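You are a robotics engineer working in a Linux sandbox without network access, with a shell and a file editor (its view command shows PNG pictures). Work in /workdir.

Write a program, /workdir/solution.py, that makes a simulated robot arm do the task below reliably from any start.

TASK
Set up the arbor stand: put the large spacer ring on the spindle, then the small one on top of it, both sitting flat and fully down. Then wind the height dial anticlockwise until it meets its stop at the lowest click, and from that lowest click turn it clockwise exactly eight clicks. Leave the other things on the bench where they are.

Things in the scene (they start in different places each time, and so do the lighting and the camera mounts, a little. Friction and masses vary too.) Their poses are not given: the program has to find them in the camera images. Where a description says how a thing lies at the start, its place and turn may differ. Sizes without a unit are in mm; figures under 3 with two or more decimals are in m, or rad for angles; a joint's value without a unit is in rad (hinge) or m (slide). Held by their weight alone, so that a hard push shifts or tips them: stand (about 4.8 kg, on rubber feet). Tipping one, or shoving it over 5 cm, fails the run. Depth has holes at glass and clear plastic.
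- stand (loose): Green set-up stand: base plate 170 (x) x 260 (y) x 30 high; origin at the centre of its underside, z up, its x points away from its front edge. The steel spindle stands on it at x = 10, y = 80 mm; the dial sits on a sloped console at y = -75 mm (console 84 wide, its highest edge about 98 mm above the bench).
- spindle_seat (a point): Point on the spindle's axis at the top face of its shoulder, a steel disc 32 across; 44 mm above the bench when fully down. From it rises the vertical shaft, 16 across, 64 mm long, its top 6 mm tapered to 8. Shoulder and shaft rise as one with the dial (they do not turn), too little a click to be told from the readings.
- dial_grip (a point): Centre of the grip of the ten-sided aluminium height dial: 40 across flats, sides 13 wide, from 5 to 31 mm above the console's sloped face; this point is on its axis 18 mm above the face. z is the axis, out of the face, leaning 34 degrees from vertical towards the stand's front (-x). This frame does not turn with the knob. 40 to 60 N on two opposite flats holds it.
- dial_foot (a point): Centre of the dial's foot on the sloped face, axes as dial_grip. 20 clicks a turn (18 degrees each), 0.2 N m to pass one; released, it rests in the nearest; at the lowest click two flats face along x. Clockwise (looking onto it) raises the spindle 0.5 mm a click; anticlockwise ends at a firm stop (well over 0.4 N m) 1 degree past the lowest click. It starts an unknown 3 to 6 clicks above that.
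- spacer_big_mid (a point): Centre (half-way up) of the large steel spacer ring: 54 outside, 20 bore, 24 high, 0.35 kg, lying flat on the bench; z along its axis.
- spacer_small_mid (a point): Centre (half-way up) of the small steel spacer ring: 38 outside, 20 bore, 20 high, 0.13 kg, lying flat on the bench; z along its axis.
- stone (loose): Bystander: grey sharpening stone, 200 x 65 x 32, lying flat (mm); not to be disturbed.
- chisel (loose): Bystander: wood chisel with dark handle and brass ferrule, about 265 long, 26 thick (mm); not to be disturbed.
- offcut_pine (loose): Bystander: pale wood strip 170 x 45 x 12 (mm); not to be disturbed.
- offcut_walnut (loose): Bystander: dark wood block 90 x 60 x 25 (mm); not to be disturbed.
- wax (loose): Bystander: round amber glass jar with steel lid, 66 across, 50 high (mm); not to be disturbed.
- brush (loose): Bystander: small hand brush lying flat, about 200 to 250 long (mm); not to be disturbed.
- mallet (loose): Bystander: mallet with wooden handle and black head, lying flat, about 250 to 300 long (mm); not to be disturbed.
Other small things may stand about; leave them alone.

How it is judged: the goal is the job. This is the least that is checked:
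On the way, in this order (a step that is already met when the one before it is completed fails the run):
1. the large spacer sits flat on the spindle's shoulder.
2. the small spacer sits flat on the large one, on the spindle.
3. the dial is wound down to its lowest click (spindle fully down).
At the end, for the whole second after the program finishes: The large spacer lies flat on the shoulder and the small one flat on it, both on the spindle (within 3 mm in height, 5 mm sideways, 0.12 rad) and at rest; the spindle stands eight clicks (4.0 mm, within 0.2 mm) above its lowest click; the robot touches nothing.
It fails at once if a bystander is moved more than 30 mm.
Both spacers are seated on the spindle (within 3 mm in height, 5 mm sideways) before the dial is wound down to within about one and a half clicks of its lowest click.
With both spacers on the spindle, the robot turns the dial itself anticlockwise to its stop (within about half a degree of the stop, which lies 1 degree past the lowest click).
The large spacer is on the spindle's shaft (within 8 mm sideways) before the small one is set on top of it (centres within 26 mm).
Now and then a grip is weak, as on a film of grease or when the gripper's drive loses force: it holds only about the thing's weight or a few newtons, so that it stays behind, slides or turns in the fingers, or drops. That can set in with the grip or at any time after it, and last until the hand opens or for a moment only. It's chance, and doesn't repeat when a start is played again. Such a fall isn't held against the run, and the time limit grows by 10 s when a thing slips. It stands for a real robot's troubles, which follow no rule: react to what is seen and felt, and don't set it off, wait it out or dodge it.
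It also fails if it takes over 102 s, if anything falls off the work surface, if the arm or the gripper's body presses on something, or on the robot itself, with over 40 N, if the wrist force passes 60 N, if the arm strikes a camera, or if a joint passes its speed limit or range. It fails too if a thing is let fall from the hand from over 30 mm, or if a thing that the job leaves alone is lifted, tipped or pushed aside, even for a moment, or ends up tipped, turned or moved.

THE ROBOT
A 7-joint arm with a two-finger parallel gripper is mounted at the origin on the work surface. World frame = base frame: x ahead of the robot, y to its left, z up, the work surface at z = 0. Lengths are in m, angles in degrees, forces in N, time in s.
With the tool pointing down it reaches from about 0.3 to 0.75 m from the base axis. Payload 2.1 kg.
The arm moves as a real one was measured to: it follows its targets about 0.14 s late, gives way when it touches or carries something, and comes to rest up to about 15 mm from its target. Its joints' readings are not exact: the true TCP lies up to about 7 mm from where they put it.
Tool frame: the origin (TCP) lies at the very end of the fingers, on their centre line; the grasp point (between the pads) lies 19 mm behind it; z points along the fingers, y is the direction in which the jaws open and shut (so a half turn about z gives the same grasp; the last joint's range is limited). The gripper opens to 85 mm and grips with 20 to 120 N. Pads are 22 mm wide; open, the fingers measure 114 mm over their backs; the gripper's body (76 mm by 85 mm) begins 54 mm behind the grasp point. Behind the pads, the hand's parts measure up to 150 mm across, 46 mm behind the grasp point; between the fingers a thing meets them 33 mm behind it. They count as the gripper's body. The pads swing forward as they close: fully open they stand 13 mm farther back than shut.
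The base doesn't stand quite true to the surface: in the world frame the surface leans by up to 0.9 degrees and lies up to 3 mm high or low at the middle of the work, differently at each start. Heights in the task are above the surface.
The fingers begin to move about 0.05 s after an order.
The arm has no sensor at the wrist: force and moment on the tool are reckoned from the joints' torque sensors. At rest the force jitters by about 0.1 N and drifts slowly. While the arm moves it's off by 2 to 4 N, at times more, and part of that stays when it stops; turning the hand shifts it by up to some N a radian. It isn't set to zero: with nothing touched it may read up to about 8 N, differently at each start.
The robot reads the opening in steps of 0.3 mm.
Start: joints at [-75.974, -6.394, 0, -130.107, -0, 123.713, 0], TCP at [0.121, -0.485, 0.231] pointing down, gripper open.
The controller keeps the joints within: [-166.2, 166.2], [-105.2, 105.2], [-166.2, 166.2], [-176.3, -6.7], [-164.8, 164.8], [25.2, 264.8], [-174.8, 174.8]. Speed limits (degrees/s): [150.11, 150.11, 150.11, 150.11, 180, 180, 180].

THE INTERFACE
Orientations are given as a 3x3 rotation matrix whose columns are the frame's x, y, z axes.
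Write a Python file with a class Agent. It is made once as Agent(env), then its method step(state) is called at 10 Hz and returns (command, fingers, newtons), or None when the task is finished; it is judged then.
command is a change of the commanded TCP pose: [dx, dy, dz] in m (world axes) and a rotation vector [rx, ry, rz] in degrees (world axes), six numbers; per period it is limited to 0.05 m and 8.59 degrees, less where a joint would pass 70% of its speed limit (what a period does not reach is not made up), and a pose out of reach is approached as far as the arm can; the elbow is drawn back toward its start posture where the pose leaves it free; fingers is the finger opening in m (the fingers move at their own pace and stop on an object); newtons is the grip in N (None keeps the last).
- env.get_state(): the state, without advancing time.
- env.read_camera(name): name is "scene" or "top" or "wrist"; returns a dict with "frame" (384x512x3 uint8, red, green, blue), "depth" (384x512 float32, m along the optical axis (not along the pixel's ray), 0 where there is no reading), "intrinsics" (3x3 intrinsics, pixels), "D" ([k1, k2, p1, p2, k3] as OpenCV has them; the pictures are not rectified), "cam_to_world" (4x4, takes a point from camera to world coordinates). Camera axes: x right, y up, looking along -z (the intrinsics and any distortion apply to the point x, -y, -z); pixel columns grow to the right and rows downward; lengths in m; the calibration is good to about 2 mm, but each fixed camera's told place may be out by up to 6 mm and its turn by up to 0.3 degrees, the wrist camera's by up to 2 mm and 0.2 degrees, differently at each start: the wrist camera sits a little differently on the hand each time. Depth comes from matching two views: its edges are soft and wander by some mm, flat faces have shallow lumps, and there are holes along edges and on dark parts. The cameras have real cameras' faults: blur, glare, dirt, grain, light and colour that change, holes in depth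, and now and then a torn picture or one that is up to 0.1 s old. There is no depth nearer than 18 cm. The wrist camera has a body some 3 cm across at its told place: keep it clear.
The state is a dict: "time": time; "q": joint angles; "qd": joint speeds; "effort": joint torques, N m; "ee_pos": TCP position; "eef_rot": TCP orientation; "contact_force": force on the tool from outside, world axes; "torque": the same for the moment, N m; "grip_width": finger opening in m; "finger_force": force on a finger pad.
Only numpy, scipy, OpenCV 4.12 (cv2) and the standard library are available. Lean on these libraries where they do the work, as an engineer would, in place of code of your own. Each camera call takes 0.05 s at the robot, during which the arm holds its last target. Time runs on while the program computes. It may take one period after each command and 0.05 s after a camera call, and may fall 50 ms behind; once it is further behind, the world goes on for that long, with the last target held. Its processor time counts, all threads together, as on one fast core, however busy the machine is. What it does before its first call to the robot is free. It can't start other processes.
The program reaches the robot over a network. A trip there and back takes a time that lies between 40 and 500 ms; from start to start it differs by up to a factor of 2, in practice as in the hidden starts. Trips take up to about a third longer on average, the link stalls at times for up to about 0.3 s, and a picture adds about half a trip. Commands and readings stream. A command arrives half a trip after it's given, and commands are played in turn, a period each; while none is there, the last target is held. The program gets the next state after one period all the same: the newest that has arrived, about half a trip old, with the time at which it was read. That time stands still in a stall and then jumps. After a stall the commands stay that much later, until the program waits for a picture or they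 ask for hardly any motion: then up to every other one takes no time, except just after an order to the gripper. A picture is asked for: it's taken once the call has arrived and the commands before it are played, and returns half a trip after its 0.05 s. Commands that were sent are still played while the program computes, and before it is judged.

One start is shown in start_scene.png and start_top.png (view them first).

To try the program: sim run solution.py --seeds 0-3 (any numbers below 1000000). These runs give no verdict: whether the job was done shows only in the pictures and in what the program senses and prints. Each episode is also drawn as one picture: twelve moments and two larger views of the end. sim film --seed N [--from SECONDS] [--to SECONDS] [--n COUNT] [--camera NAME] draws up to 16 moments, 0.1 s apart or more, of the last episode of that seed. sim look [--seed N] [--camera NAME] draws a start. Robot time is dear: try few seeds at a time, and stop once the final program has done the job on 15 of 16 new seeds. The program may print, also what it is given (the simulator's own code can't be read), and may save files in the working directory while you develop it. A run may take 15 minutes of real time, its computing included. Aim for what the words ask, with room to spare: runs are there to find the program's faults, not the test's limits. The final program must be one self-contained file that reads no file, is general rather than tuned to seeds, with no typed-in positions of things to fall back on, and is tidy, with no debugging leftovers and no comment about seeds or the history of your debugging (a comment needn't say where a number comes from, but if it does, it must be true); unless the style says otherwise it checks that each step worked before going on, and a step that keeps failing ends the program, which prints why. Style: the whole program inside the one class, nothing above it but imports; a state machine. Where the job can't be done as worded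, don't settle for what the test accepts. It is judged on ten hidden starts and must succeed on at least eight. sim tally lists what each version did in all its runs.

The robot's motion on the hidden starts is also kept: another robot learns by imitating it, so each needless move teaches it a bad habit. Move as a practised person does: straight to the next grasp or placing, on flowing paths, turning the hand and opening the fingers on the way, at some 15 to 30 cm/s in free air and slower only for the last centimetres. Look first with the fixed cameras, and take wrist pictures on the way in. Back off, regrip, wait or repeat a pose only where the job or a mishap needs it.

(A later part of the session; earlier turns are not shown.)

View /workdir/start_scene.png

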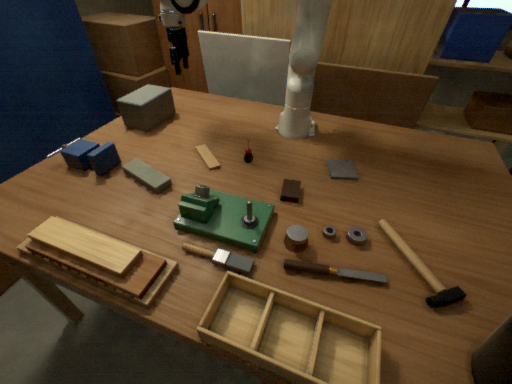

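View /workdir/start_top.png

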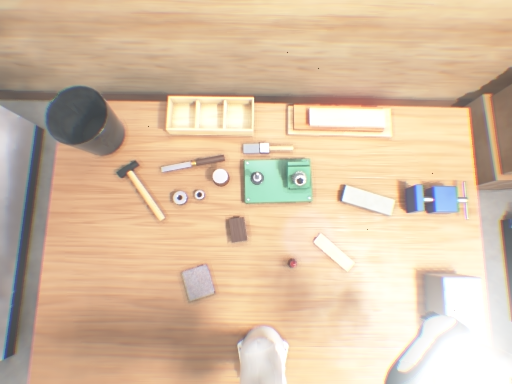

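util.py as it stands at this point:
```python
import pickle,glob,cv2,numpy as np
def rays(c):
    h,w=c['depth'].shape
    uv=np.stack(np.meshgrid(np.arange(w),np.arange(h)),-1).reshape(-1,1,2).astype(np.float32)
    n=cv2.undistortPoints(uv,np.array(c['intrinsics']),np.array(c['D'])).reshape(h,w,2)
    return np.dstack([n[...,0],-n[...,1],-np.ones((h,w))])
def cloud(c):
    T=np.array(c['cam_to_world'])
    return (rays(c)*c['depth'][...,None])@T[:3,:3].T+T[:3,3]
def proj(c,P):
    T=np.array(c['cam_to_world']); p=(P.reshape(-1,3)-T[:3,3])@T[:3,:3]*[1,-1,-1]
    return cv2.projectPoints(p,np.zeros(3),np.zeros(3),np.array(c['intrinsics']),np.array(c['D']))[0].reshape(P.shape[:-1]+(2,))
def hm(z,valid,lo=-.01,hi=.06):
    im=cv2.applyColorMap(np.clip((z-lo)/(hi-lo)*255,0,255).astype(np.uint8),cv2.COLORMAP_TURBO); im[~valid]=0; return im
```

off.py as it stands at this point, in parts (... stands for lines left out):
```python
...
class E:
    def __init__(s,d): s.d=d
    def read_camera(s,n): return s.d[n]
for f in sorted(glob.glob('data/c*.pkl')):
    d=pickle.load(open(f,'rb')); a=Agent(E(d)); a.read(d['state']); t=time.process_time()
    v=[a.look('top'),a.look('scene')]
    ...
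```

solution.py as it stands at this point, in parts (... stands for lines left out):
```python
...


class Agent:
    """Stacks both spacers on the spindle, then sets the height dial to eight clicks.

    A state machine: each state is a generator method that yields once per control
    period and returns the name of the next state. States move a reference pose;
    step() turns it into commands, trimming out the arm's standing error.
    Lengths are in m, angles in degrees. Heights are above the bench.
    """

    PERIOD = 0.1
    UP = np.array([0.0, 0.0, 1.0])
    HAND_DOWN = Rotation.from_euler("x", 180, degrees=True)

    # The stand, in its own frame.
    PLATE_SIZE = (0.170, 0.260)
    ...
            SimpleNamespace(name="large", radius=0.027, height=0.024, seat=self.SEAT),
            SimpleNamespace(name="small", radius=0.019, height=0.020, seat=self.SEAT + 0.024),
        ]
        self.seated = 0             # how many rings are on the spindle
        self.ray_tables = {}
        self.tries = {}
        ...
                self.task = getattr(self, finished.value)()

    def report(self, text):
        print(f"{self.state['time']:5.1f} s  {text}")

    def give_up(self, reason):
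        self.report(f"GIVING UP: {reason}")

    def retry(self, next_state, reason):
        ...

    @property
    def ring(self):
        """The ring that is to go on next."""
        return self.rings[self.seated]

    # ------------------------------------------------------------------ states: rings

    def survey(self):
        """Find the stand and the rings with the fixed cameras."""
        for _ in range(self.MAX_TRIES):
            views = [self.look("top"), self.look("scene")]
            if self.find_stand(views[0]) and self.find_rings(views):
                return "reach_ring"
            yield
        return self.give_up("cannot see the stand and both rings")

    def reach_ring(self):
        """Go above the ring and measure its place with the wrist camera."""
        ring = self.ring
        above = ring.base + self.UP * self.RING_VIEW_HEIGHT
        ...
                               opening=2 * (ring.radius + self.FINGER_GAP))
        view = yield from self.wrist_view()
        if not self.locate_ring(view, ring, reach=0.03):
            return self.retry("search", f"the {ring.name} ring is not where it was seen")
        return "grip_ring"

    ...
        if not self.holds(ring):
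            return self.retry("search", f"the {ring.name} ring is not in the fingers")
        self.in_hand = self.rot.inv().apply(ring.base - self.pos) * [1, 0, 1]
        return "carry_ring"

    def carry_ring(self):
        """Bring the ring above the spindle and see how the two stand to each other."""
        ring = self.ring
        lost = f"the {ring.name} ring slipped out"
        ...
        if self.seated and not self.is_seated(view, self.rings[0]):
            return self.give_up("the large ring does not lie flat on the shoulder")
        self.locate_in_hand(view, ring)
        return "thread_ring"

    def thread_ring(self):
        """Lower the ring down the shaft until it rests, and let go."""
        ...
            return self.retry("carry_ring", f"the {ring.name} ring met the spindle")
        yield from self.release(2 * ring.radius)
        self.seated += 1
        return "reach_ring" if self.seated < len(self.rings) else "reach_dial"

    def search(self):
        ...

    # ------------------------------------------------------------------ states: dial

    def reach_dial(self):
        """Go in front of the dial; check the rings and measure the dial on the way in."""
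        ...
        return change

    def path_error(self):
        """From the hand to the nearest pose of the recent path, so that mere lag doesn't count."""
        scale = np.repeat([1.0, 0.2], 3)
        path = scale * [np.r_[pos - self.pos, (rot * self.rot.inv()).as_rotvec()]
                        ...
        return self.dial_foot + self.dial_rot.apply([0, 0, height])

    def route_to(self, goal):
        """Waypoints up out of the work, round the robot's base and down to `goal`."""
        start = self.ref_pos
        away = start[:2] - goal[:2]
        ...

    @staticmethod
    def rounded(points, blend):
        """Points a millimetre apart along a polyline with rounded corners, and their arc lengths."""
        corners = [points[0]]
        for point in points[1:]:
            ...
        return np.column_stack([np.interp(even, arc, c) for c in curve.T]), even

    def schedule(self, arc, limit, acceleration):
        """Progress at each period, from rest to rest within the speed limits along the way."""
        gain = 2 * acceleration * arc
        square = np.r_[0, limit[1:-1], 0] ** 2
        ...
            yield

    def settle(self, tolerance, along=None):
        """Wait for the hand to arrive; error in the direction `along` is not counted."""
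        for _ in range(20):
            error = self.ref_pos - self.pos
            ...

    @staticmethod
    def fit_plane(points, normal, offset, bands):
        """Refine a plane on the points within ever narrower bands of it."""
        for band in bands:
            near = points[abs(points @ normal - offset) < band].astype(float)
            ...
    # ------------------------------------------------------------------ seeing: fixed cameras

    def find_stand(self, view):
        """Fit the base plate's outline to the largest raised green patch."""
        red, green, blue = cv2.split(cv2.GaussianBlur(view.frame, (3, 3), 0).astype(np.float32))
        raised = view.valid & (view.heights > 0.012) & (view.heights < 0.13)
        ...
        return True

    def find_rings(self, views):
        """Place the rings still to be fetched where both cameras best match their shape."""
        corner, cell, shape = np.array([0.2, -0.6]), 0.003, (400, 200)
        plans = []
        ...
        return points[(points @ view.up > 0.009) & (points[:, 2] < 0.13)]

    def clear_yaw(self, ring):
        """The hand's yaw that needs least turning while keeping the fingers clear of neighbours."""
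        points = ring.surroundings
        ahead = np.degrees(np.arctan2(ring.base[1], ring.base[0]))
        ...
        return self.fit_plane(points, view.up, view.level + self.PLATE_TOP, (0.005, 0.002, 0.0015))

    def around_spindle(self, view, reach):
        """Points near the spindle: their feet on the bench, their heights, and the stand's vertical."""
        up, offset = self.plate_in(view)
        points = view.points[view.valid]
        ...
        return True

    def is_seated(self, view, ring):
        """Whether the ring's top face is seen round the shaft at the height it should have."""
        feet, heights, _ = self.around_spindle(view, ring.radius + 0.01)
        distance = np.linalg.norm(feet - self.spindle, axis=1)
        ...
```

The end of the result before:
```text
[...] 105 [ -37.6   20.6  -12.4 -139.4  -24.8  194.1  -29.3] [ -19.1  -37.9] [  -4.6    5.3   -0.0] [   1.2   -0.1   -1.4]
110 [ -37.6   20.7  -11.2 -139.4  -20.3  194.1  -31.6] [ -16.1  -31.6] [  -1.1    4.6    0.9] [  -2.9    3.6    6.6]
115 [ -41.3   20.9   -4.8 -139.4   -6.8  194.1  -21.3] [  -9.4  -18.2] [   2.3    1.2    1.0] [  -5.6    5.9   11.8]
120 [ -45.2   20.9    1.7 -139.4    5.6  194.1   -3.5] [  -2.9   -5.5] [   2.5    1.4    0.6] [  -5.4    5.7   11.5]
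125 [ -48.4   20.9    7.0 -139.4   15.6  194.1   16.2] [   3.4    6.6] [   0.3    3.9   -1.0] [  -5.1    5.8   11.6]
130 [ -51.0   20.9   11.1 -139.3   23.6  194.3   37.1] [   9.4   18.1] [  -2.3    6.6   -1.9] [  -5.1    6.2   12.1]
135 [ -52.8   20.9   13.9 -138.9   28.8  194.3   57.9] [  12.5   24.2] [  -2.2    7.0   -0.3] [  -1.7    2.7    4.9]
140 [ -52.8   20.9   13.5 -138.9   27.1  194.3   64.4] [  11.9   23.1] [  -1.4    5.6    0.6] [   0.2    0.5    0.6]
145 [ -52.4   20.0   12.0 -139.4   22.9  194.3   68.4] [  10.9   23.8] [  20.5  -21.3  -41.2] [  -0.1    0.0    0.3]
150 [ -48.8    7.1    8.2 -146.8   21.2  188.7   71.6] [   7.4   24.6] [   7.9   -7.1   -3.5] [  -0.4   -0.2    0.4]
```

```bash
cd /workdir; cat > solution.py <<'E'
from collections import deque
from functools import cache
from itertools import product
from types import SimpleNamespace

import cv2
import numpy as np
from scipy.optimize import least_squares
from scipy.spatial.transform import Rotation


class Agent:
    """Stacks both spacers on the spindle, then sets the height dial to eight clicks.

    A state machine: each state is a generator method that yields once per control
    period and returns the name of the next state (None ends the program).

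        survey -> reach_ring -> grip_ring -> carry_ring -> thread_ring   (once per ring)
               -> reach_dial -> grip_dial -> wind_down -> wind_up -> withdraw

    Mishaps lead through search_below, search_bench and regrip_dial.
    The states move a reference pose, and step() turns that into commands.
    Lengths are in m, angles in degrees; heights are above the bench.
    """

    PERIOD = 0.1
    UP = np.array([0.0, 0.0, 1.0])
    HAND_DOWN = Rotation.from_euler("x", 180, degrees=True)

    # The stand, in its own frame.
    PLATE_SIZE = (0.170, 0.260)
    PLATE_TOP = 0.030
    SPINDLE = np.array([0.010, 0.080, 0.0])
    SEAT = 0.046                    # the shoulder's height with the dial 3 to 6 clicks up
    SHAFT_TOP = SEAT + 0.064
    BORE_RADIUS = 0.010
    DIAL_FOOT = np.array([0.0, -0.075, 0.073])
    DIAL_LEAN = Rotation.from_euler("y", -34, degrees=True)
    DIAL_TOP = 0.031
    DIAL_WIDTH = 0.040
    CLICK = 18.0
    FLAT = 36.0
    CLICKS_WANTED = 8

    # How the hand works.
    FREE_SPEED = 0.28
    SLOW_SPEED = 0.04
    ACCELERATION = 0.6
    TURN_SPEED = 60.0
    WIND_SPEED = 50.0
    RING_GRIP = 45.0
    DIAL_GRIP = 60.0
    FINGER_GAP = 0.010              # on each side of a ring when the hand is open
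    DIAL_OPENING = 0.076
    RING_GRIP_HEIGHT = 0.005        # TCP above the ring's underside
    DIAL_GRIP_HEIGHT = 0.009        # TCP above the console's face
    RING_VIEW_HEIGHT = 0.085
    SPINDLE_VIEW_HEIGHT = 0.150
    DIAL_VIEW_HEIGHT = 0.095
    TRAVEL_HEIGHT = 0.165
    STOP_TORQUE = 0.55              # N m more than plain winding takes
    MAX_TRIES = 4

    def __init__(self, env):
        self.env = env
        self.rings = [
            SimpleNamespace(name="large", radius=0.027, height=0.024, seat=self.SEAT),
            SimpleNamespace(name="small", radius=0.019, height=0.020, seat=self.SEAT + 0.024),
        ]
        self.seated = 0             # how many rings are on the spindle
        self.fewest_clicks = 3      # the dial is at least this far above its lowest click
        self.ruled_out = []         # places where the fixed cameras wrongly saw a ring
        self.failures = {}
        self.ray_tables = {}
        self.task = None
        self.opening, self.newtons = 0.085, self.RING_GRIP
        self.trim = np.zeros(6)     # added to the reference: position, rotation vector (rad)
        self.trimming = False
        self.trail = deque(maxlen=8)
        self.readings = deque(maxlen=2)

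    # ------------------------------------------------------------------ state machine

    def step(self, state):
        self.read(state)
        if self.task is None:
            self.ref_pos = self.sent_pos = self.pos
            self.ref_rot = self.sent_rot = self.rot
            self.task = self.survey()
        while True:
            try:
                next(self.task)
                return self.command(), self.opening, self.newtons
            except StopIteration as finished:
                if finished.value is None:
                    return None
                self.trimming = False
                self.task = getattr(self, finished.value)()

    def report(self, text):
        print(f"{self.state['time']:5.1f} s  {text}")

    def give_up(self, reason):
        self.report(f"GIVING UP: {reason}")

    def retry(self, next_state, reason):
        """The name of the state that mends a failed step, or None if it keeps failing."""
        self.failures[reason] = self.failures.get(reason, 0) + 1
        if self.failures[reason] > self.MAX_TRIES:
            return self.give_up(f"{reason}, again and again")
        self.report(f"{reason} -> {next_state}")
        return next_state

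    @property
    def ring(self):
        """The ring that is to go on next."""
        return self.rings[self.seated]

    # ------------------------------------------------------------------ states: the rings

    def survey(self):
        """Find the stand and the rings with the fixed cameras."""
        mount = np.array(self.env.read_camera("wrist")["cam_to_world"])
        self.tcp_in_camera = mount[:3, :3].T @ (self.pos - mount[:3, 3])
        self.hand_in_camera = Rotation.from_matrix(mount[:3, :3]).inv() * self.rot
        for _ in range(self.MAX_TRIES):
            views = [self.look("top"), self.look("scene")]
            if any(map(self.find_stand, views)) and self.find_rings(views):
                return "reach_ring"
            yield
        return self.give_up("cannot see the stand and both rings")

    def reach_ring(self):
        """Go above the ring and measure its place with the wrist camera."""
        ring = self.ring
        self.grasp_yaw = self.clear_yaw(ring)
        yield from self.travel(self.route_to(ring.base + self.UP * self.RING_VIEW_HEIGHT),
                               self.upright(self.grasp_yaw, self.UP), opening=self.opening_for(ring))
        if (yield from self.see(lambda view: self.locate_ring(view, ring, reach=0.03), tries=2)):
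            return "grip_ring"
        self.ruled_out.append(ring.base[:2])
        self.last_seen = ring.base
        return self.retry("search_below", f"the {ring.name} ring is not where it was seen")

    def grip_ring(self):
        ring = self.ring
        grasp = ring.base + ring.axis * self.RING_GRIP_HEIGHT
        self.trimming = True
        yield from self.travel([grasp + ring.axis * 0.05, grasp],
                               self.upright(self.grasp_yaw, ring.axis), creep=0.012)
        yield from self.settle(0.003)
        yield from self.grip(self.RING_GRIP, 2 * ring.radius)
        if not self.holds(ring):
            return self.lost(ring)
        self.held_at = self.rot.inv().apply(ring.base - self.pos) * [1, 0, 1]
        self.held_tilt = 0.0
        return "carry_ring"

    def carry_ring(self):
        """Bring the ring above the spindle and see how the two stand to each other."""
        ring = self.ring
        hand = self.upright(self.grasp_yaw, self.stand_up)
        above = self.spindle + self.stand_up * self.SPINDLE_VIEW_HEIGHT + hand.apply([0.004, 0, 0])
        lift = np.r_[self.ref_pos[:2], above[2] - 0.01]
        yield from self.travel([lift, above], hand, blend=0.08, abort=lambda: not self.holds(ring))
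        if not self.holds(ring):
            return self.lost(ring)
        view = yield from self.see(lambda view: self.locate_spindle(view) and all(
            self.is_seated(view, below) for below in self.rings[:self.seated]))
        if not view:
            return self.give_up(f"the spindle is not seen ready for the {ring.name} ring")
        self.locate_in_hand(view, ring)
        return "thread_ring"

    def thread_ring(self):
        """Lower the ring down the shaft until it is felt to rest, and let go."""
        ring, up = self.ring, self.stand_up
        hand = self.upright(self.grasp_yaw, up) * Rotation.from_euler("y", -self.held_tilt, degrees=True)
        seat = self.spindle + up * ring.seat - hand.apply(self.held_at)
        shaft = self.SHAFT_TOP - ring.seat
        free_force = self.force

        def push():
            return (self.force - free_force) @ up

        def upset():
            return not self.holds(ring) or push() > 10

        self.trimming = True
        yield from self.travel([seat + up * (shaft + 0.02), seat + up * (shaft + 0.005)], hand,
                               speed=0.1, abort=upset)
        yield from self.settle(0.003, along=up)
        self.trimming = False
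        free_force = self.force
        for _ in range(60):
            gap = (self.pos - seat) @ up
            if upset() or (gap < 0.006 and push() > 4) or gap < -0.004:
                break
            speed = np.interp(gap, [0.008, 0.04, shaft - 0.004, shaft + 0.004], [0.015, 0.07, 0.07, 0.05])
            self.ref_pos = self.ref_pos - up * speed * self.PERIOD * self.fresh
            yield
        if not self.holds(ring):
            return self.lost(ring)
        if gap > 0.015:
            return self.retry("carry_ring", f"the {ring.name} ring caught on the spindle")
        self.report(f"{ring.name} ring set down, {gap * 1000:+.1f} mm from the height expected")
        yield from self.release(self.opening_for(ring))
        return self.ring_done()

    def search_below(self):
        """Look down on where the ring was lost: it may even have fallen onto the spindle."""
        ring = self.ring
        yield from self.release(self.opening_for(ring))
        hand = self.upright(self.grasp_yaw, self.UP)
        above = np.r_[self.last_seen[:2], self.TRAVEL_HEIGHT] + hand.apply([0.02, 0, 0])
        yield from self.travel([np.r_[self.ref_pos[:2], above[2]], above], hand, blend=0.03)
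        ring.base = self.last_seen
        for _ in range(2):
            view = yield from self.still_view()
            if self.is_seated(view, ring):
                return self.ring_done()
            if self.locate_ring(view, ring, reach=0.2):
                ring.neighbours = np.vstack([self.neighbours(view, ring), self.neighbours(self.overview, ring)])
                return "reach_ring"
        return self.retry("search_bench", f"the {ring.name} ring is not below the hand")

    def search_bench(self):
        """Swing the arm out of the fixed cameras' way and search the whole bench."""
        aside = Rotation.from_euler("z", -35, degrees=True).apply(self.spindle * [1, 1, 0])
        yield from self.travel([aside * 0.45 / np.linalg.norm(aside) + self.UP * 0.25], self.ref_rot)
        yield from self.slow_down()
        if self.find_rings([self.look("top"), self.look("scene")]):
            return "reach_ring"
        return self.give_up(f"the {self.ring.name} ring is not to be seen lying flat")

    def lost(self, ring):
        reason = f"the {ring.name} ring slipped from the fingers"
        self.last_seen = self.pos
        if np.linalg.norm((self.pos - ring.base)[:2]) < 0.015:
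            self.opening = self.opening_for(ring)
            return self.retry("reach_ring", reason)
        return self.retry("search_below", reason)

    def ring_done(self):
        self.seated += 1
        return "reach_ring" if self.seated < len(self.rings) else "reach_dial"

    # ------------------------------------------------------------------ states: the dial
    # "Spin" is the hand's anticlockwise turn about the dial's axis. The jaws meet two flats
    # at spins of 18 (mod 36) on even clicks, the lowest included, and at 0 (mod 36) on odd ones.

    def reach_dial(self):
        """Go in front of the dial; check the stack and measure the dial on the way in."""
        ahead = self.dial_rot.apply([1, 0, 0])
        skew = np.degrees(np.arctan2(np.cross(self.dial_foot, ahead)[2], self.dial_foot[:2] @ ahead[:2]))
        hand = self.on_dial(np.clip(-4 * skew, -self.FLAT, 0))
        above = self.dial_foot + self.dial_rot.apply([0, 0.015, self.DIAL_VIEW_HEIGHT])
        lift = np.r_[self.ref_pos[:2], max(above[2], self.ref_pos[2])]
        yield from self.travel([lift, above], hand, blend=0.03, turn_speed=45, opening=self.DIAL_OPENING)
        view = yield from self.see(lambda view: self.locate_dial(view) and self.is_seated(view, self.rings[1]))
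        if not view:
            return self.give_up("the dial and the seated rings are not both seen")
        self.flats, _ = self.see_flats(view)
        return "grip_dial"

    def grip_dial(self):
        """Grip two flats, with room in the last joint for all the winding."""
        grasp = self.dial_point(self.DIAL_GRIP_HEIGHT)
        distance = np.linalg.norm(grasp - self.ref_pos)
        # On the way in joint 5 swings farther out, and joint 7 turns back to make up for it.
        last_joint = self.state["q"][6] - 5 * distance * self.state["q"][4]
        best_joint = self.CLICK * self.fewest_clicks - 45
        wanted = self.spin() + last_joint - np.clip(last_joint, best_joint - 42, best_joint + 42)
        self.ref_spin = self.flats + self.FLAT * round((wanted - self.flats) / self.FLAT)
        self.trimming = True
        if distance > 0.05:
            yield from self.travel([self.dial_point(0.055), grasp], self.on_dial(self.ref_spin), creep=0.012)
        else:
            yield from self.wind(self.ref_spin, start=self.spin())
        yield from self.settle(0.003)
        yield from self.grip(self.DIAL_GRIP, self.DIAL_WIDTH)
        self.gripped = self.state
        self.report(f"dial width {self.state['grip_width'] * 1000:.1f} spin {self.ref_spin}")
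        if abs(self.state["grip_width"] - self.DIAL_WIDTH + 0.0025) > 0.0022:
            yield from self.release(self.DIAL_WIDTH + self.FINGER_GAP)
            self.flats += self.CLICK
            return self.retry("grip_dial", "the fingers missed the dial's flats")
        return "wind_down"

    def wind_down(self):
        """Wind anticlockwise, easing off wherever the lowest click can be, until the stop is felt."""
        start = self.ref_spin
        first = start + self.CLICK * self.fewest_clicks
        self.lowest = self.CLICK + self.FLAT * np.ceil((first - self.CLICK - 1) / self.FLAT)
        winding = deque([self.twist()], maxlen=6)

        def ended():
            return self.dial_slips() or self.twist() > np.median(winding) + self.STOP_TORQUE

        while self.state["q"][6] - (self.lowest - self.spin()) > -180:
            for _ in self.wind(self.lowest + 6, creep=self.lowest + 20):
                if ended() or self.spin() > self.lowest + 4.5:
                    break
                if self.fresh and self.spin() < self.lowest - 3:
                    winding.append(self.twist())
                self.give_way()
                yield
            if ended():
                break
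            self.lowest += self.FLAT
        self.fewest_clicks = max(0, int((self.lowest - self.ref_spin) // self.CLICK))
        if self.dial_slips():
            return self.retry("regrip_dial", "the dial slipped in the fingers")
        if not ended() or abs(self.spin() - self.lowest) > 8:
            return self.retry("regrip_dial", "the stop was not felt where it can be")
        self.report(f"stop felt after {(self.lowest - start) / self.CLICK:.0f} clicks"
                    f" ({self.twist() - np.median(winding):.2f} N m) {self.spin() - self.lowest:.1f}")
        return "wind_up"

    def wind_up(self):
        """Turn eight clicks clockwise, by the hand's measured turn. A slip loses the count."""
        goal = self.lowest - self.CLICK * self.CLICKS_WANTED
        for _ in self.wind(goal - 1.5, creep=goal - 12):
            if self.dial_slips():
                self.fewest_clicks = max(0, int((self.lowest - self.spin()) // self.CLICK) - 2)
                return self.retry("regrip_dial", "the dial slipped in the fingers")
            if self.spin() < goal + 2.5:
                break
            self.give_way()
            yield
        self.fewest_clicks = self.CLICKS_WANTED - 2
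        if abs(self.spin() - goal) > 5:
            return self.retry("regrip_dial", "the hand did not reach the eighth click")
        self.report(f"turned {(self.lowest - self.spin()) / self.CLICK:.1f} clicks clockwise")
        yield from self.release(self.DIAL_OPENING)
        return "withdraw"

    def regrip_dial(self):
        """Let go and see how the dial has come to rest, in order to start again from the stop."""
        yield from self.release(self.DIAL_WIDTH + 2 * self.FINGER_GAP)
        self.flats, _ = self.see_flats((yield from self.still_view()))
        return "grip_dial"

    def withdraw(self):
        """Back off, and check that the dial rests on an even click."""
        yield from self.travel([self.dial_point(0.075)], self.ref_rot, speed=0.15)
        view = yield from self.see(self.locate_dial, tries=2)
        self.flats, clear = self.see_flats(view) if view else (self.CLICK, False)
        if clear and self.flats != self.CLICK:
            return self.retry("grip_dial", "the dial rests on an odd click")
        self.report("done" if clear else "done (the last picture of the dial was unclear)")
        return None

    # ------------------------------------------------------------------ the arm

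    def read(self, state):
        self.fresh = not self.readings or state["time"] > self.readings[-1]["time"]
        if self.fresh:
            self.readings.append(state)
        self.state = state
        self.pos = np.array(state["ee_pos"])
        self.rot = Rotation.from_matrix(state["eef_rot"])
        self.force = np.array(state["contact_force"])

    def command(self):
        """The change of commanded pose that follows the reference.

        On final approaches the arm's standing error is summed into a trim that cancels it.
        """
        self.trail.append((self.ref_pos, self.ref_rot))
        if self.trimming and self.fresh:
            limit = np.repeat([0.008, 0.02], 3)
            self.trim += (0.18 if self.speed() > 0.01 else 0.3) * np.clip(self.path_error(), -limit, limit)
        pos = self.ref_pos + self.trim[:3]
        rot = Rotation.from_rotvec(self.trim[3:]) * self.ref_rot
        change = np.r_[pos - self.sent_pos, (rot * self.sent_rot.inv()).as_rotvec(degrees=True)]
        self.sent_pos, self.sent_rot = pos, rot
        return change

    def path_error(self):
        """From the hand to the nearest pose of the recent path, so that mere lag doesn't count."""
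        scale = np.repeat([1.0, 0.2], 3)
        path = scale * [np.r_[pos - self.pos, (rot * self.rot.inv()).as_rotvec()]
                        for pos, rot in list(self.trail)[:-2]]
        start, leg = path[:-1], np.diff(path, axis=0)
        share = np.clip(-(start * leg).sum(1) / ((leg * leg).sum(1) + 1e-12), 0, 1)
        nearest = start + share[:, None] * leg
        return nearest[np.argmin(np.linalg.norm(nearest, axis=1))] / scale

    def speed(self):
        """The hand's measured speed, a turn counting as motion 0.1 m from its axis."""
        old, new = self.readings[0], self.readings[-1]
        moved = np.linalg.norm(np.subtract(new["ee_pos"], old["ee_pos"]))
        turned = (self.rot * Rotation.from_matrix(old["eef_rot"]).inv()).magnitude()
        return (moved + 0.1 * turned) / max(new["time"] - old["time"], 1e-3)

    def upright(self, yaw, up):
        """The hand's orientation when it points against `up`."""
        lean = Rotation.from_rotvec(np.cross(self.UP, up))
        return lean * Rotation.from_euler("z", yaw, degrees=True) * self.HAND_DOWN

    def route_to(self, goal):
        """Waypoints up out of the work, round the robot's base and down to `goal`."""
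        start = self.ref_pos
        away = start[:2] - goal[:2]
        distance = np.linalg.norm(away)
        if distance < 0.03:
            return [goal]
        points = []
        if start[2] < self.TRAVEL_HEIGHT - 0.02:
            points.append(np.r_[start[:2], self.TRAVEL_HEIGHT])
        if distance > 0.6:
            middle = (start + goal)[:2] / 2
            points.append(np.r_[middle * max(1, 0.45 / np.linalg.norm(middle)), self.TRAVEL_HEIGHT + 0.035])
        near = goal[:2] + away * min(0.04 / distance, 0.3)
        return points + [np.r_[near, max(goal[2], self.TRAVEL_HEIGHT - 0.025)], goal]

    @staticmethod
    def rounded(points, blend):
        """Points a millimetre apart along a polyline with rounded corners, and their arc lengths."""
        corners = [points[0]]
        for point in points[1:]:
            if np.linalg.norm(point - corners[-1]) > 1e-4:
                corners.append(point)
        u = np.linspace(0, 1, 200)[:, None]
        curve = [corners[0]]
        for i in range(1, len(corners) - 1):
            ends = []
            for j in (i - 1, i + 1):
                leg = corners[j] - corners[i]
                most = 0.95 if j in (0, len(corners) - 1) else 0.5
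                ends.append(corners[i] + leg * min(most, blend / np.linalg.norm(leg)))
            curve.extend((1 - u) ** 2 * ends[0] + 2 * u * (1 - u) * corners[i] + u ** 2 * ends[1])
        curve = np.array(curve + [points[-1]])
        arc = np.r_[0, np.cumsum(np.linalg.norm(np.diff(curve, axis=0), axis=1) + 1e-8)]
        even = np.linspace(0, arc[-1], int(arc[-1] / 0.001) + 8)
        return np.column_stack([np.interp(even, arc, c) for c in curve.T]), even

    def schedule(self, arc, limit, acceleration):
        """Progress at each period, from rest to rest within the speed limits along the way."""
        gain = 2 * acceleration * arc
        square = np.r_[0, limit[1:-1], 0] ** 2
        square = np.minimum.accumulate(square - gain) + gain
        square = np.minimum.accumulate((square + gain)[::-1])[::-1] - gain
        speed = np.sqrt(np.maximum(square, 1e-12))
        time = np.r_[0, np.cumsum(2 * np.diff(arc) / (speed[1:] + speed[:-1]))]
        return np.interp(np.linspace(0, time[-1], int(time[-1] / self.PERIOD) + 2)[1:], time, arc)

    def travel(self, points, rot, speed=FREE_SPEED, creep=0.0, blend=0.06,
               turn_speed=TURN_SPEED, opening=None, abort=None):
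        """Flow through `points`, slowly for the last `creep`, unless `abort` says to stop.

        The hand turns to `rot`, and the fingers go to `opening`, once clear of the start.
        """
        path, arc = self.rounded([self.ref_pos] + points, blend)
        start_rot = self.ref_rot
        turn = (rot * start_rot.inv()).as_rotvec()
        turn_from = min(0.05, 0.2 * arc[-1])
        turn_until = max(arc[-1] - 1.5 * creep, 0.7 * arc[-1])
        u = np.clip((arc - turn_from) / (turn_until - turn_from), 0, 1)
        turned = u * u * (3 - 2 * u)
        turn_rate = np.degrees(np.linalg.norm(turn)) * np.gradient(turned, arc)
        bend = np.linalg.norm(np.gradient(np.gradient(path, arc, axis=0), arc, axis=0), axis=1)
        limit = np.min([np.where(arc > arc[-1] - creep, self.SLOW_SPEED, speed),
                        turn_speed / (turn_rate + 1e-9),
                        np.sqrt(1.5 * self.ACCELERATION / (bend + 1e-9))], axis=0)
        for s in self.schedule(arc, limit, self.ACCELERATION):
            if abort and abort():
                return
            if opening is not None and s > min(0.08, arc[-1] / 2):
                self.opening = opening
            self.ref_pos = np.array([np.interp(s, arc, c) for c in path.T])
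            self.ref_rot = Rotation.from_rotvec(turn * np.interp(s, arc, turned)) * start_rot
            yield

    def slow_down(self):
        """Wait until the arm, which runs late, has nearly stopped."""
        for _ in range(12):
            yield
            if self.fresh and self.speed() < 0.05:
                return

    def settle(self, tolerance, along=None):
        """Wait for the hand to arrive; error in the direction `along` is not counted."""
        for _ in range(30):
            error = self.ref_pos - self.pos
            if np.linalg.norm(error if along is None else np.cross(error, along)) < tolerance:
                return
            yield

    # ------------------------------------------------------------------ the fingers

    def opening_for(self, ring):
        return 2 * (ring.radius + self.FINGER_GAP)

    def holds(self, ring):
        """The fingers flex under load, so they read up to some mm less than the ring's width."""
        return -0.007 < self.state["grip_width"] - 2 * ring.radius < 0.003

    def grip(self, newtons, width):
        """Close on a thing of this width; take it anew if the grip feels weak."""
        self.trimming = False
        for tries_left in (2, 1, 0):
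            self.opening, self.newtons = 0.0, newtons
            stopped = 0
            for _ in range(20):
                yield
                old, new = (reading["grip_width"] for reading in self.readings)
                stopped += self.fresh and abs(new - old) < 0.0005 and new < width + 0.004
                firm = self.state["finger_force"] > 0.6 * newtons
                if stopped >= (1 if firm else 3):
                    break
            if firm or not tries_left or new < width - 0.007:
                return
            self.report("the grip feels weak -> gripping anew")
            yield from self.release(width + self.FINGER_GAP)

    def release(self, opening):
        """Open the fingers, and wait until they are seen to part."""
        clear = min(self.state["grip_width"] + 0.007, opening - 0.002)
        self.opening = opening
        for _ in range(15):
            if self.state["grip_width"] > clear:
                return
            yield

    # ------------------------------------------------------------------ the hand on the dial

    def dial_point(self, height):
        return self.dial_foot + self.dial_rot.apply([0, 0, height])

    def on_dial(self, spin):
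        return self.dial_rot * Rotation.from_euler("z", spin, degrees=True) * self.HAND_DOWN

    def spin(self):
        """The measured spin, counted in the same turn as the reference."""
        x, y, _ = (self.dial_rot.inv() * self.rot).apply([1, 0, 0])
        return self.ref_spin + (np.degrees(np.arctan2(y, x)) - self.ref_spin + 180) % 360 - 180

    def twist(self):
        """The torque with which the dial resists anticlockwise turning."""
        return np.dot(self.state["torque"], self.rot.apply([0, 0, 1]))

    def wind(self, spin, start=None, creep=None):
        """Turn the hand to `spin`, and from there on very slowly to `creep`."""
        start = self.ref_spin if start is None else start
        arc = np.linspace(0, abs(spin - start) + 1e-3, 100)
        turns = self.schedule(arc, np.full(len(arc), self.WIND_SPEED), 150)
        spins = list(start + np.copysign(turns, spin - start))
        if creep is not None:
            spins += [spin] * 3 + list(np.arange(spin, creep, np.copysign(0.7, creep - spin)))
        for self.ref_spin in spins:
            self.ref_rot = self.on_dial(self.ref_spin)
            yield

    def give_way(self):
        """Yield to sideways load, so that turning doesn't shove the stand."""
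        load = self.force - self.gripped["contact_force"]
        size = np.linalg.norm(load)
        if self.fresh and size > 9:
            self.trim[:3] += load / size * min(size - 9, 10) * 1e-4

    def dial_slips(self):
        """Corners passing between the pads force them apart, by more than a slackening grip does."""
        flex = max(self.DIAL_WIDTH - self.gripped["grip_width"], 0)
        load = min(self.state["finger_force"] / max(self.gripped["finger_force"], 1), 1)
        return abs(self.state["grip_width"] - (self.DIAL_WIDTH - flex * load)) > 0.001

    # ------------------------------------------------------------------ seeing: tools

    def still_view(self):
        yield from self.slow_down()
        return self.look("wrist")

    def see(self, accept, tries=MAX_TRIES):
        """The first wrist picture that `accept` takes, or None."""
        for _ in range(tries):
            view = yield from self.still_view()
            if accept(view):
                return view
        return None

    def look(self, name):
        """A picture, with each pixel's world point and its height above the bench."""
        shot = self.env.read_camera(name)
        view = SimpleNamespace(
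            frame=shot["frame"], valid=shot["depth"] > 0, pose=np.array(shot["cam_to_world"]),
            intrinsics=np.array(shot["intrinsics"]), distortion=np.array(shot["D"]))
        if name not in self.ray_tables:
            x, y = cv2.initInverseRectificationMap(
                view.intrinsics, view.distortion, None, np.eye(3), view.valid.shape[::-1], cv2.CV_32FC1)
            self.ray_tables[name] = np.dstack([x, -y, -np.ones_like(x)])
        view.points = cv2.transform(self.ray_tables[name] * shot["depth"][..., None], view.pose[:3])
        sample = view.points[::4, ::4][view.valid[::4, ::4]]
        sample = sample[(abs(sample[:, 2]) < 0.022) & (np.hypot(sample[:, 0], sample[:, 1]) < 0.85)]
        level = np.median(sample[:, 2]) if len(sample) else 0.0
        view.up, view.level = self.fit_plane(sample, self.UP, level, (0.012, 0.007, 0.004, 0.003))
        view.heights = self.heights_over(view, view.up, view.level)
        return view

    @staticmethod
    def fit_plane(points, normal, offset, bands):
        """Refine a plane on the points within ever narrower bands of it."""
        for band in bands:
            near = points[abs(points @ normal - offset) < band].astype(float)
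            if len(near) < 50:
                break
            fitted = np.linalg.eigh(np.cov(near.T))[1][:, 0]
            normal = fitted * np.sign(fitted @ normal)
            offset = near.mean(0) @ normal
        return normal, offset

    @staticmethod
    def heights_over(view, normal, offset):
        """Each pixel's height over a plane, with small holes filled in."""
        heights = cv2.transform(view.points, np.r_[normal, -offset][None])
        known = view.valid.astype(np.float32)
        guess = cv2.blur(heights * known, (5, 5)) / np.maximum(cv2.blur(known, (5, 5)), 1e-3)
        return np.where(view.valid, heights, guess)

    @staticmethod
    def at_height(view, xy, height):
        """The world point over `xy`, at `height` above the bench in this view."""
        return np.r_[xy, (view.level + height - np.dot(xy, view.up[:2])) / view.up[2]]

    @staticmethod
    def resample(view, image, centre, rot, reach, cell):
        """The image as it lies on a square round `centre`: columns along rot's x, rows along its y."""
        n = int(reach / cell)
        x, y = rot.apply([[cell, 0, 0], [0, cell, 0]])
        to_camera = view.pose[:3, :3].T * [[1], [-1], [-1]]
        plane = to_camera @ np.column_stack([x, y, centre - n * (x + y) - view.pose[:3, 3]])
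        maps = cv2.initUndistortRectifyMap(view.intrinsics, view.distortion, np.linalg.inv(plane),
                                           np.eye(3), (2 * n + 1, 2 * n + 1), cv2.CV_32FC1)
        return cv2.remap(image, *maps, cv2.INTER_LINEAR).astype(np.float32)

    @staticmethod
    def square(reach, cell):
        """The x and y, and the distance from the centre, of each cell of such a square."""
        n = int(reach / cell)
        y, x = np.mgrid[-n:n + 1, -n:n + 1].astype(np.float32) * np.float32(cell)
        return x, y, np.hypot(x, y)

    @staticmethod
    def mean_over(image, mask):
        return cv2.filter2D(image.astype(np.float32), -1, mask.astype(np.float32) / mask.sum())

    @staticmethod
    def gradients(patch):
        patch = cv2.GaussianBlur(patch, (0, 0), 1.2)
        return cv2.Sobel(patch, -1, 1, 0, scale=1 / 8), cv2.Sobel(patch, -1, 0, 1, scale=1 / 8)

    def find_disc(self, view, heights, top, centre, rot, reach, radius, bore=0.0):
        """The score (1 is perfect) and centre of the best free-standing disc whose face is at `top`."""
        cell = 0.001 if reach < 0.05 else 0.002
        level = abs(self.resample(view, heights, centre, rot, reach + radius + 0.008, cell) - top) < 0.0035
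        *_, r = self.square(radius + 0.008, cell)
        score = (self.mean_over(level, (r >= 1.2 * bore) & (r < radius - 0.001))
                 - self.mean_over(level, (r > radius + 0.002) & (r < radius + 0.007)))
        if bore:
            score -= 0.5 * self.mean_over(level, r < 0.6 * bore)
        x, y, distance = self.square(reach + radius + 0.008, cell)
        score[distance > reach] = 0
        best = np.unravel_index(np.argmax(score), score.shape)
        peak = (score >= score[best] - 0.03) & (np.hypot(x - x[best], y - y[best]) < 0.005)
        return score[best], centre + rot.apply([x[peak].mean(), y[peak].mean(), 0])

    # ------------------------------------------------------------------ seeing: fixed cameras

    def find_stand(self, view):
        """Fit the base plate's outline to the largest raised green patch."""
        red, green, blue = cv2.split(cv2.GaussianBlur(view.frame, (3, 3), 0).astype(np.float32))
        raised = view.valid & (view.heights > 0.012) & (view.heights < 0.13)
        mask = (raised & (green > 1.08 * red) & (green > 0.95 * blue)).astype(np.uint8)
        count, labels, stats, _ = cv2.connectedComponentsWithStats(
            cv2.morphologyEx(mask, cv2.MORPH_OPEN, np.ones((3, 3))))
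        if count < 2:
            return False
        stand = labels == 1 + np.argmax(stats[1:, cv2.CC_STAT_AREA])
        plate = view.points[stand & (view.heights < 0.04), :2]
        console = view.points[stand & (view.heights > 0.055), :2]
        if len(plate) < 200 or len(console) < 30:
            return False
        centre, size, yaw = cv2.minAreaRect(plate)
        if np.abs(np.sort(size) - self.PLATE_SIZE).max() > 0.025:
            return False
        rot = Rotation.from_euler("z", yaw + 90 * (size[0] > size[1]), degrees=True)
        if (console.mean(0) - centre) @ rot.apply([0, 1, 0])[:2] > 0:
            rot = Rotation.from_euler("z", 180, degrees=True) * rot
        origin = self.at_height(view, centre, 0.0)
        self.stand_up = view.up
        self.spindle = origin + rot.apply(self.SPINDLE)
        self.dial_foot = origin + rot.apply(self.DIAL_FOOT)
        self.dial_rot = rot * self.DIAL_LEAN
        return True

    def find_rings(self, views):
        """Place the rings still to be fetched where both cameras best match their shape."""
        middle, reach, cell = np.array([0.3, 0.0]), 0.6, 0.003
        x, y, _ = self.square(reach, cell)
        near_half = np.s_[:, int(0.45 / cell):int(1.13 / cell)]
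        places = (middle + np.dstack([x, y]))[near_half]
        plans = []
        for view in views:
            centre, rot = self.at_height(view, middle, 0.022), Rotation.from_rotvec(np.cross(self.UP, view.up))
            plans.append([self.resample(view, image, centre, rot, reach, cell)[near_half]
                          for image in (view.heights, view.frame)])
        barred = np.linalg.norm(places, axis=2) > 0.8
        for place in self.ruled_out:
            barred |= np.linalg.norm(places - place, axis=2) < 0.025
        self.overview = views[0]
        for ring in self.rings[self.seated:]:
            top, scene = (self.ring_mismatch(heights, colour, ring, cell) for heights, colour in plans)
            # The two cameras may disagree on a place by some 15 mm.
            mismatch = top + cv2.erode(scene, (self.square(0.018, cell)[2] < 0.018).astype(np.uint8))
            mismatch[barred] = np.inf
            best = np.unravel_index(np.argmin(mismatch), mismatch.shape)
            self.dbg = mismatch, places
            if mismatch[best] > 0.8:
                return False
            ring.base = self.at_height(self.overview, places[best], 0.0)
            ring.neighbours = self.neighbours(self.overview, ring)
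            barred |= np.linalg.norm(places - places[best], axis=2) < ring.radius + 0.015
        return True

    def ring_mismatch(self, heights, colour, ring, cell):
        """Low where a grey ring of this size, with a darker bore, stands free on the wood."""
        *_, r = self.square(ring.radius + 0.015, cell)
        face = (r > self.BORE_RADIUS) & (r < ring.radius)
        disc = r < ring.radius + 0.012
        heights = np.clip(heights, -0.005, 0.05)
        model = cv2.GaussianBlur(face * np.float32(ring.height), (0, 0), 0.0035 / cell) * disc
        squares = self.mean_over(heights ** 2, disc) * disc.sum() - 2 * cv2.filter2D(heights, -1, model)
        red, _, blue = cv2.split(colour)
        warmth = (red - blue) / (red + blue + 20)
        greyness = self.mean_over(warmth, disc & (r > ring.radius + 0.003)) - self.mean_over(warmth, face)
        hollowness = 1 - self.mean_over(blue, r < 0.007) / (self.mean_over(blue, face) + 1)
        return (1 + squares / (model ** 2).sum()
                - 2 * np.clip(greyness, -0.1, 0.12) - 0.5 * np.clip(hollowness, -0.3, 0.3))

    @staticmethod
    def neighbours(view, ring):
        """Points round a ring that stand higher than its base, relative to that base."""
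        points = view.points[view.valid & (view.heights > 0.009) & (view.heights < 0.13)] - ring.base
        distance = np.hypot(points[:, 0], points[:, 1])
        return points[(distance > ring.radius + 0.008) & (distance < 0.13) & (points[:, 2] > 0.006)]

    def clear_yaw(self, ring):
        """The hand's yaw that needs least turning while keeping the fingers clear of neighbours."""
        points = ring.neighbours
        easiest = np.degrees(np.arctan2(ring.base[1], ring.base[0])) / 2
        half_x = np.interp(points[:, 2], [0.03, 0.07], [0.014, 0.04])
        half_y = np.interp(points[:, 2], [0.02, 0.06], [self.opening_for(ring) / 2 + 0.015, 0.075])

        def cost(yaw):
            x, y, _ = abs(Rotation.from_euler("z", -yaw, degrees=True).apply(points)).T
            gaps = np.sort(np.r_[np.maximum(x - half_x, y - half_y), np.ones(3)])
            return max(0.02 - gaps[2], 0) + 5e-5 * abs(yaw - easiest)

        return min(easiest + np.arange(-90, 91, 5), key=cost)

    # ------------------------------------------------------------------ seeing: wrist camera

    def locate_ring(self, view, ring, reach):
        """Find the ring lying flat, on the bench or on a low thing, within `reach` of its last place."""
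        rot = Rotation.from_rotvec(np.cross(self.UP, view.up))
        support = ring.base @ view.up - view.level
        supports = np.arange(0, 0.054, 0.003) if reach > 0.05 else [0.0] if support < 0.02 else [0.0, support]
        score, top = max((self.find_disc(view, view.heights, top, self.at_height(view, ring.base[:2], top),
                                         rot, reach, ring.radius, self.BORE_RADIUS)
                          for top in np.add(supports, ring.height)), key=lambda found: found[0])
        self.report(f"ring score {score:.2f} moved {(top - ring.base) * 1000}")
        if score < 0.65:
            return False
        ring.base, ring.axis = top - view.up * ring.height, view.up
        return True

    def locate_in_hand(self, view, ring):
        """Update the held ring's place and tilt from the rims of its top face, as it may have slipped."""
        cell, reach = 0.0005, 0.010
        x, y, r = self.square(ring.radius + 0.002, cell)
        rims = sum(np.exp(-((r - radius) / 0.0005) ** 2) for radius in (0.0102, ring.radius - 0.001))
        kernels = [rims / rims.sum() * wave(2 * np.arctan2(y, x)) for wave in (np.cos, np.sin)]
        camera = Rotation.from_matrix(view.pose[:3, :3])
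        tcp, hand = view.pose[:3, 3] + camera.apply(self.tcp_in_camera), camera * self.hand_in_camera

        @cache
        def match(slide_steps, tilt_steps):
            tilt = self.held_tilt + 4 * tilt_steps
            rot = Rotation.from_euler("y", tilt, degrees=True)
            top = self.held_at + [0, 0, 0.002 * slide_steps - ring.height]
            dx, dy = self.gradients(self.resample(view, view.frame, tcp + hand.apply(top), hand * rot,
                                                  ring.radius + 0.002 + reach, cell))
            strength = (dx * dx + dy * dy).sum(2) + 60
            directions = (dx * dx - dy * dy).sum(2) / strength, 2 * (dx * dy).sum(2) / strength
            score = sum(cv2.matchTemplate(image, kernel, cv2.TM_CCORR) for image, kernel in zip(directions, kernels))
            _, best, _, place = cv2.minMaxLoc(score)
            shift = (np.array(place) - len(score) // 2) * cell
            return best - 0.01 * abs(tilt_steps), top + rot.apply([*shift, ring.height]), tilt

        def climb(at):
            around = [(at[0] + i, at[1] + j) for i, j in product((0, -1, 1), repeat=2)]
            best = max((steps for steps in around if max(map(abs, steps)) <= 9), key=lambda steps: match(*steps)[0])
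            return match(*at) if best == at else climb(best)

        found = climb((0, 0))
        if found[0] < 0.55:
            found = max([found] + [climb((4, tilt)) for tilt in (-5, 0, 5)], key=lambda fit: fit[0])
        self.report(f"in hand {self.held_at * 1000} -> {found[1] * 1000} tilt {found[2]} score {found[0]:.2f}")
        if found[0] > 0.45:
            _, self.held_at, self.held_tilt = found

    def plate_in(self, view):
        """The normal and offset of the base plate's top in this view."""
        points = view.points[::3, ::3][view.valid[::3, ::3]]
        middle = (self.spindle + self.dial_foot) / 2
        points = points[np.linalg.norm((points - middle)[:, :2], axis=1) < 0.14]
        return self.fit_plane(points, view.up, view.level + self.PLATE_TOP, (0.005, 0.002, 0.0015))

    def around_spindle(self, view, reach):
        """Points near the spindle: their feet on the bench, their heights, and the stand's vertical."""
        up, offset = self.plate_in(view)
        points = view.points[view.valid & (view.heights > 0.04)]
        points = points[np.linalg.norm((points - self.spindle)[:, :2], axis=1) < reach]
        heights = points @ up - offset + self.PLATE_TOP
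        return points - np.outer(heights, up), heights, up

    def locate_spindle(self, view):
        """Fit the shaft's axis to the depth points on its side (soft edges make it 1 mm thinner)."""
        feet, heights, up = self.around_spindle(view, 0.035)
        feet = feet[(heights > self.ring.seat + 0.008) & (heights < self.SHAFT_TOP - 0.006)]
        if len(feet) < 40:
            return False
        middle = np.median(feet, axis=0)
        away = (middle - view.pose[:3, 3])[:2]
        fit = least_squares(lambda axis: np.linalg.norm(feet[:, :2] - axis, axis=1) - 0.007,
                            middle[:2] + 0.005 * away / np.linalg.norm(away), loss="cauchy", f_scale=0.001)
        shift = np.r_[fit.x, middle[2]] - self.spindle
        self.report(f"spindle n {len(feet)} res {np.median(abs(fit.fun)) * 1000:.2f} moved {shift * 1000}")
        if np.median(abs(fit.fun)) > 0.002:
            return False
        self.spindle, self.dial_foot, self.stand_up = self.spindle + shift, self.dial_foot + shift, up
        return True

    def is_seated(self, view, ring):
        """Whether the ring's top face is seen round the shaft at the height it should have."""
        feet, heights, _ = self.around_spindle(view, ring.radius + 0.01)
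        distance = np.linalg.norm((feet - self.spindle)[:, :2], axis=1)
        face = heights[(distance > 0.011) & (distance < ring.radius - 0.002) & (heights > ring.seat + 0.012)]
        errors = face - ring.seat - ring.height
        self.report(f"seated? n {len(face)} {np.mean(abs(errors) < 0.004) if len(face) else 0:.2f}")
        return np.sum(abs(errors) < 0.004) > max(60, len(face) / 2)

    def locate_dial(self, view):
        """Fit the console's face, which also gives the stand's turn, and find the dial's top on it."""
        up, _ = self.plate_in(view)
        axis = self.dial_rot.apply(self.UP)
        points = view.points[view.valid & (view.heights > 0.055)]
        points = points[np.linalg.norm(points - self.dial_point(0.005), axis=1) < 0.05]
        if len(points) < 1000:
            return False
        normal, offset = self.fit_plane(points, axis, np.percentile(points @ axis, 30), (0.005, 0.002, 0.001))
        if normal @ axis < np.cos(np.radians(6)):
            return False
        across = np.cross(up, normal)
        across *= np.sign(across @ self.dial_rot.apply([0, 1, 0])) / np.linalg.norm(across)
        rot = Rotation.from_matrix(np.column_stack([np.cross(across, normal), across, normal]))
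        centre = self.dial_foot + normal * (offset + self.DIAL_TOP - self.dial_foot @ normal)
        score, top = self.find_disc(view, self.heights_over(view, normal, offset), self.DIAL_TOP,
                                    centre, rot, 0.03, self.DIAL_WIDTH / 2 + 0.0005)
        self.report(f"dial score {score:.2f} moved {(top - normal * self.DIAL_TOP - self.dial_foot) * 1000} {(rot * self.dial_rot.inv()).as_rotvec(degrees=True)}")
        if score < 0.7:
            return False
        self.dial_foot, self.dial_rot = top - normal * self.DIAL_TOP, rot
        return True

    def see_flats(self, view):
        """The spin (0 or one click) that meets two flats, from the dial's outline, and whether that is clear."""
        cell, reach = 0.00025, 0.003
        dx, dy = self.gradients(self.resample(view, view.frame, self.dial_point(self.DIAL_TOP), self.dial_rot,
                                              0.022 + reach, cell))
        strength = (dx * dx + dy * dy).sum(2) + 10
        x, y, _ = self.square(0.022, cell)
        scores = []
        for spin in (0.0, self.CLICK):
            score = 0
            for angle in np.radians(spin + 90 + self.FLAT * np.arange(5)):
                c, s = np.float32(np.cos(angle)), np.float32(np.sin(angle))
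                sides = np.exp(-((abs(x * c + y * s) - self.DIAL_WIDTH / 2) / 0.0004) ** 2) * (abs(y * c - x * s) < 0.006)
                square_on = (((dx * c + dy * s) ** 2).sum(2) / strength) ** 4
                score += cv2.matchTemplate(square_on, sides / sides.sum() / 5, cv2.TM_CCORR)
            scores.append(score.max())
        self.report(f"flats {scores[0]:.2f} {scores[1]:.2f}")
        return self.CLICK * np.argmax(scores), max(scores) > 1.4 * min(scores)
E
sed -i 's/        self.seated = 0             # how many rings are on the spindle/&\n        self.ref_spin = 0.0/' solution.py
cat > off.py <<'E'
from util import *
import time
from solution import Agent
np.set_printoptions(precision=3,suppress=True)
class E:
    def __init__(s,d): s.d=d
    def read_camera(s,n): return s.d[n]
ds=[pickle.load(open(f,'rb')) for f in sorted(glob.glob('data/c*.pkl'))]
for f in sorted(glob.glob('data/r_*')):
    log,pics=pickle.load(open(f,'rb')); d={n:c for n,_,_,c,_ in pics[:3]}; d['state']=log[0][0]; ds.append(d)
for d in ds:
    a=Agent(E(d)); a.read(d['state']); t=time.process_time()
    v=[a.look('top'),a.look('scene')]
    print(a.find_stand(v[1]),a.find_stand(v[0]),a.find_rings(v),a.spindle,[(r.base[:2],round(a.clear_yaw(r))) for r in a.rings],round(time.process_time()-t,2),end=' ')
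    rs=a.rings; big=rs[0].base[:2]
    for k in (0,1):
        a.rings=[rs[k]]; a.ruled_out=[big] if k else []; a.find_rings(v); m,p=a.dbg; b=m.min(); m[np.linalg.norm(p-rs[k].base[:2],axis=2)<.04]=9; print('%.2f/%.2f'%(b,m.min()),end=' ')
    print()
E
python3 off.py
```

```text
True True True [ 0.595 -0.112 -0.002] [(array([0.54 , 0.321]), 15), (array([0.477, 0.222]), 12)] 0.81 -0.56/-0.06 0.04/0.76 
True True True [0.618 0.068 0.005] [(array([0.507, 0.363]), 18), (array([0.501, 0.18 ]), 10)] 0.63 -0.55/0.32 -0.26/0.89 
True True True [ 0.63  -0.034 -0.004] [(array([0.396, 0.249]), 16), (array([0.501, 0.363]), 18)] 0.6 -0.47/0.34 -0.29/0.68 
True True True [ 0.57  -0.072  0.01 ] [(array([0.501, 0.276]), 59), (array([0.42 , 0.246]), 15)] 0.59 -0.49/0.22 -0.25/0.78 
True True True [ 0.607 -0.005  0.005] [(array([0.492, 0.357]), 18), (array([0.492, 0.222]), 12)] 0.6 -0.50/0.11 -0.29/0.92 
True True True [ 0.618 -0.058 -0.   ] [(array([0.453, 0.162]), -40), (array([0.486, 0.333]), 17)] 0.59 -0.50/0.32 -0.20/0.87 
True True True [0.525 0.03  0.003] [(array([0.51 , 0.207]), 11), (array([0.477, 0.312]), 17)] 0.57 -0.49/0.08 -0.23/0.66 
True True True [ 0.571 -0.006  0.01 ] [(array([0.519, 0.159]), 9), (array([0.534, 0.378]), 18)] 0.59 -0.31/0.14 -0.18/0.94 
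True True True [ 0.592 -0.037  0.001] [(array([0.519, 0.288]), 15), (array([0.423, 0.219]), 14)] 0.61 -0.52/0.23 -0.22/1.02 
True True True [ 0.658 -0.081  0.002] [(array([0.513, 0.249]), -67), (array([0.489, 0.375]), 19)] 0.59 -0.35/0.14 -0.37/0.72 
True True True [0.618 0.068 0.005] [(array([0.504, 0.363]), 18), (array([0.501, 0.18 ]), 10)] 0.59 -0.55/0.36 -0.17/1.04 
True True True [ 0.595 -0.112 -0.002] [(array([0.54 , 0.321]), 15), (array([0.477, 0.222]), 12)] 0.59 -0.59/-0.03 -0.14/0.88
```

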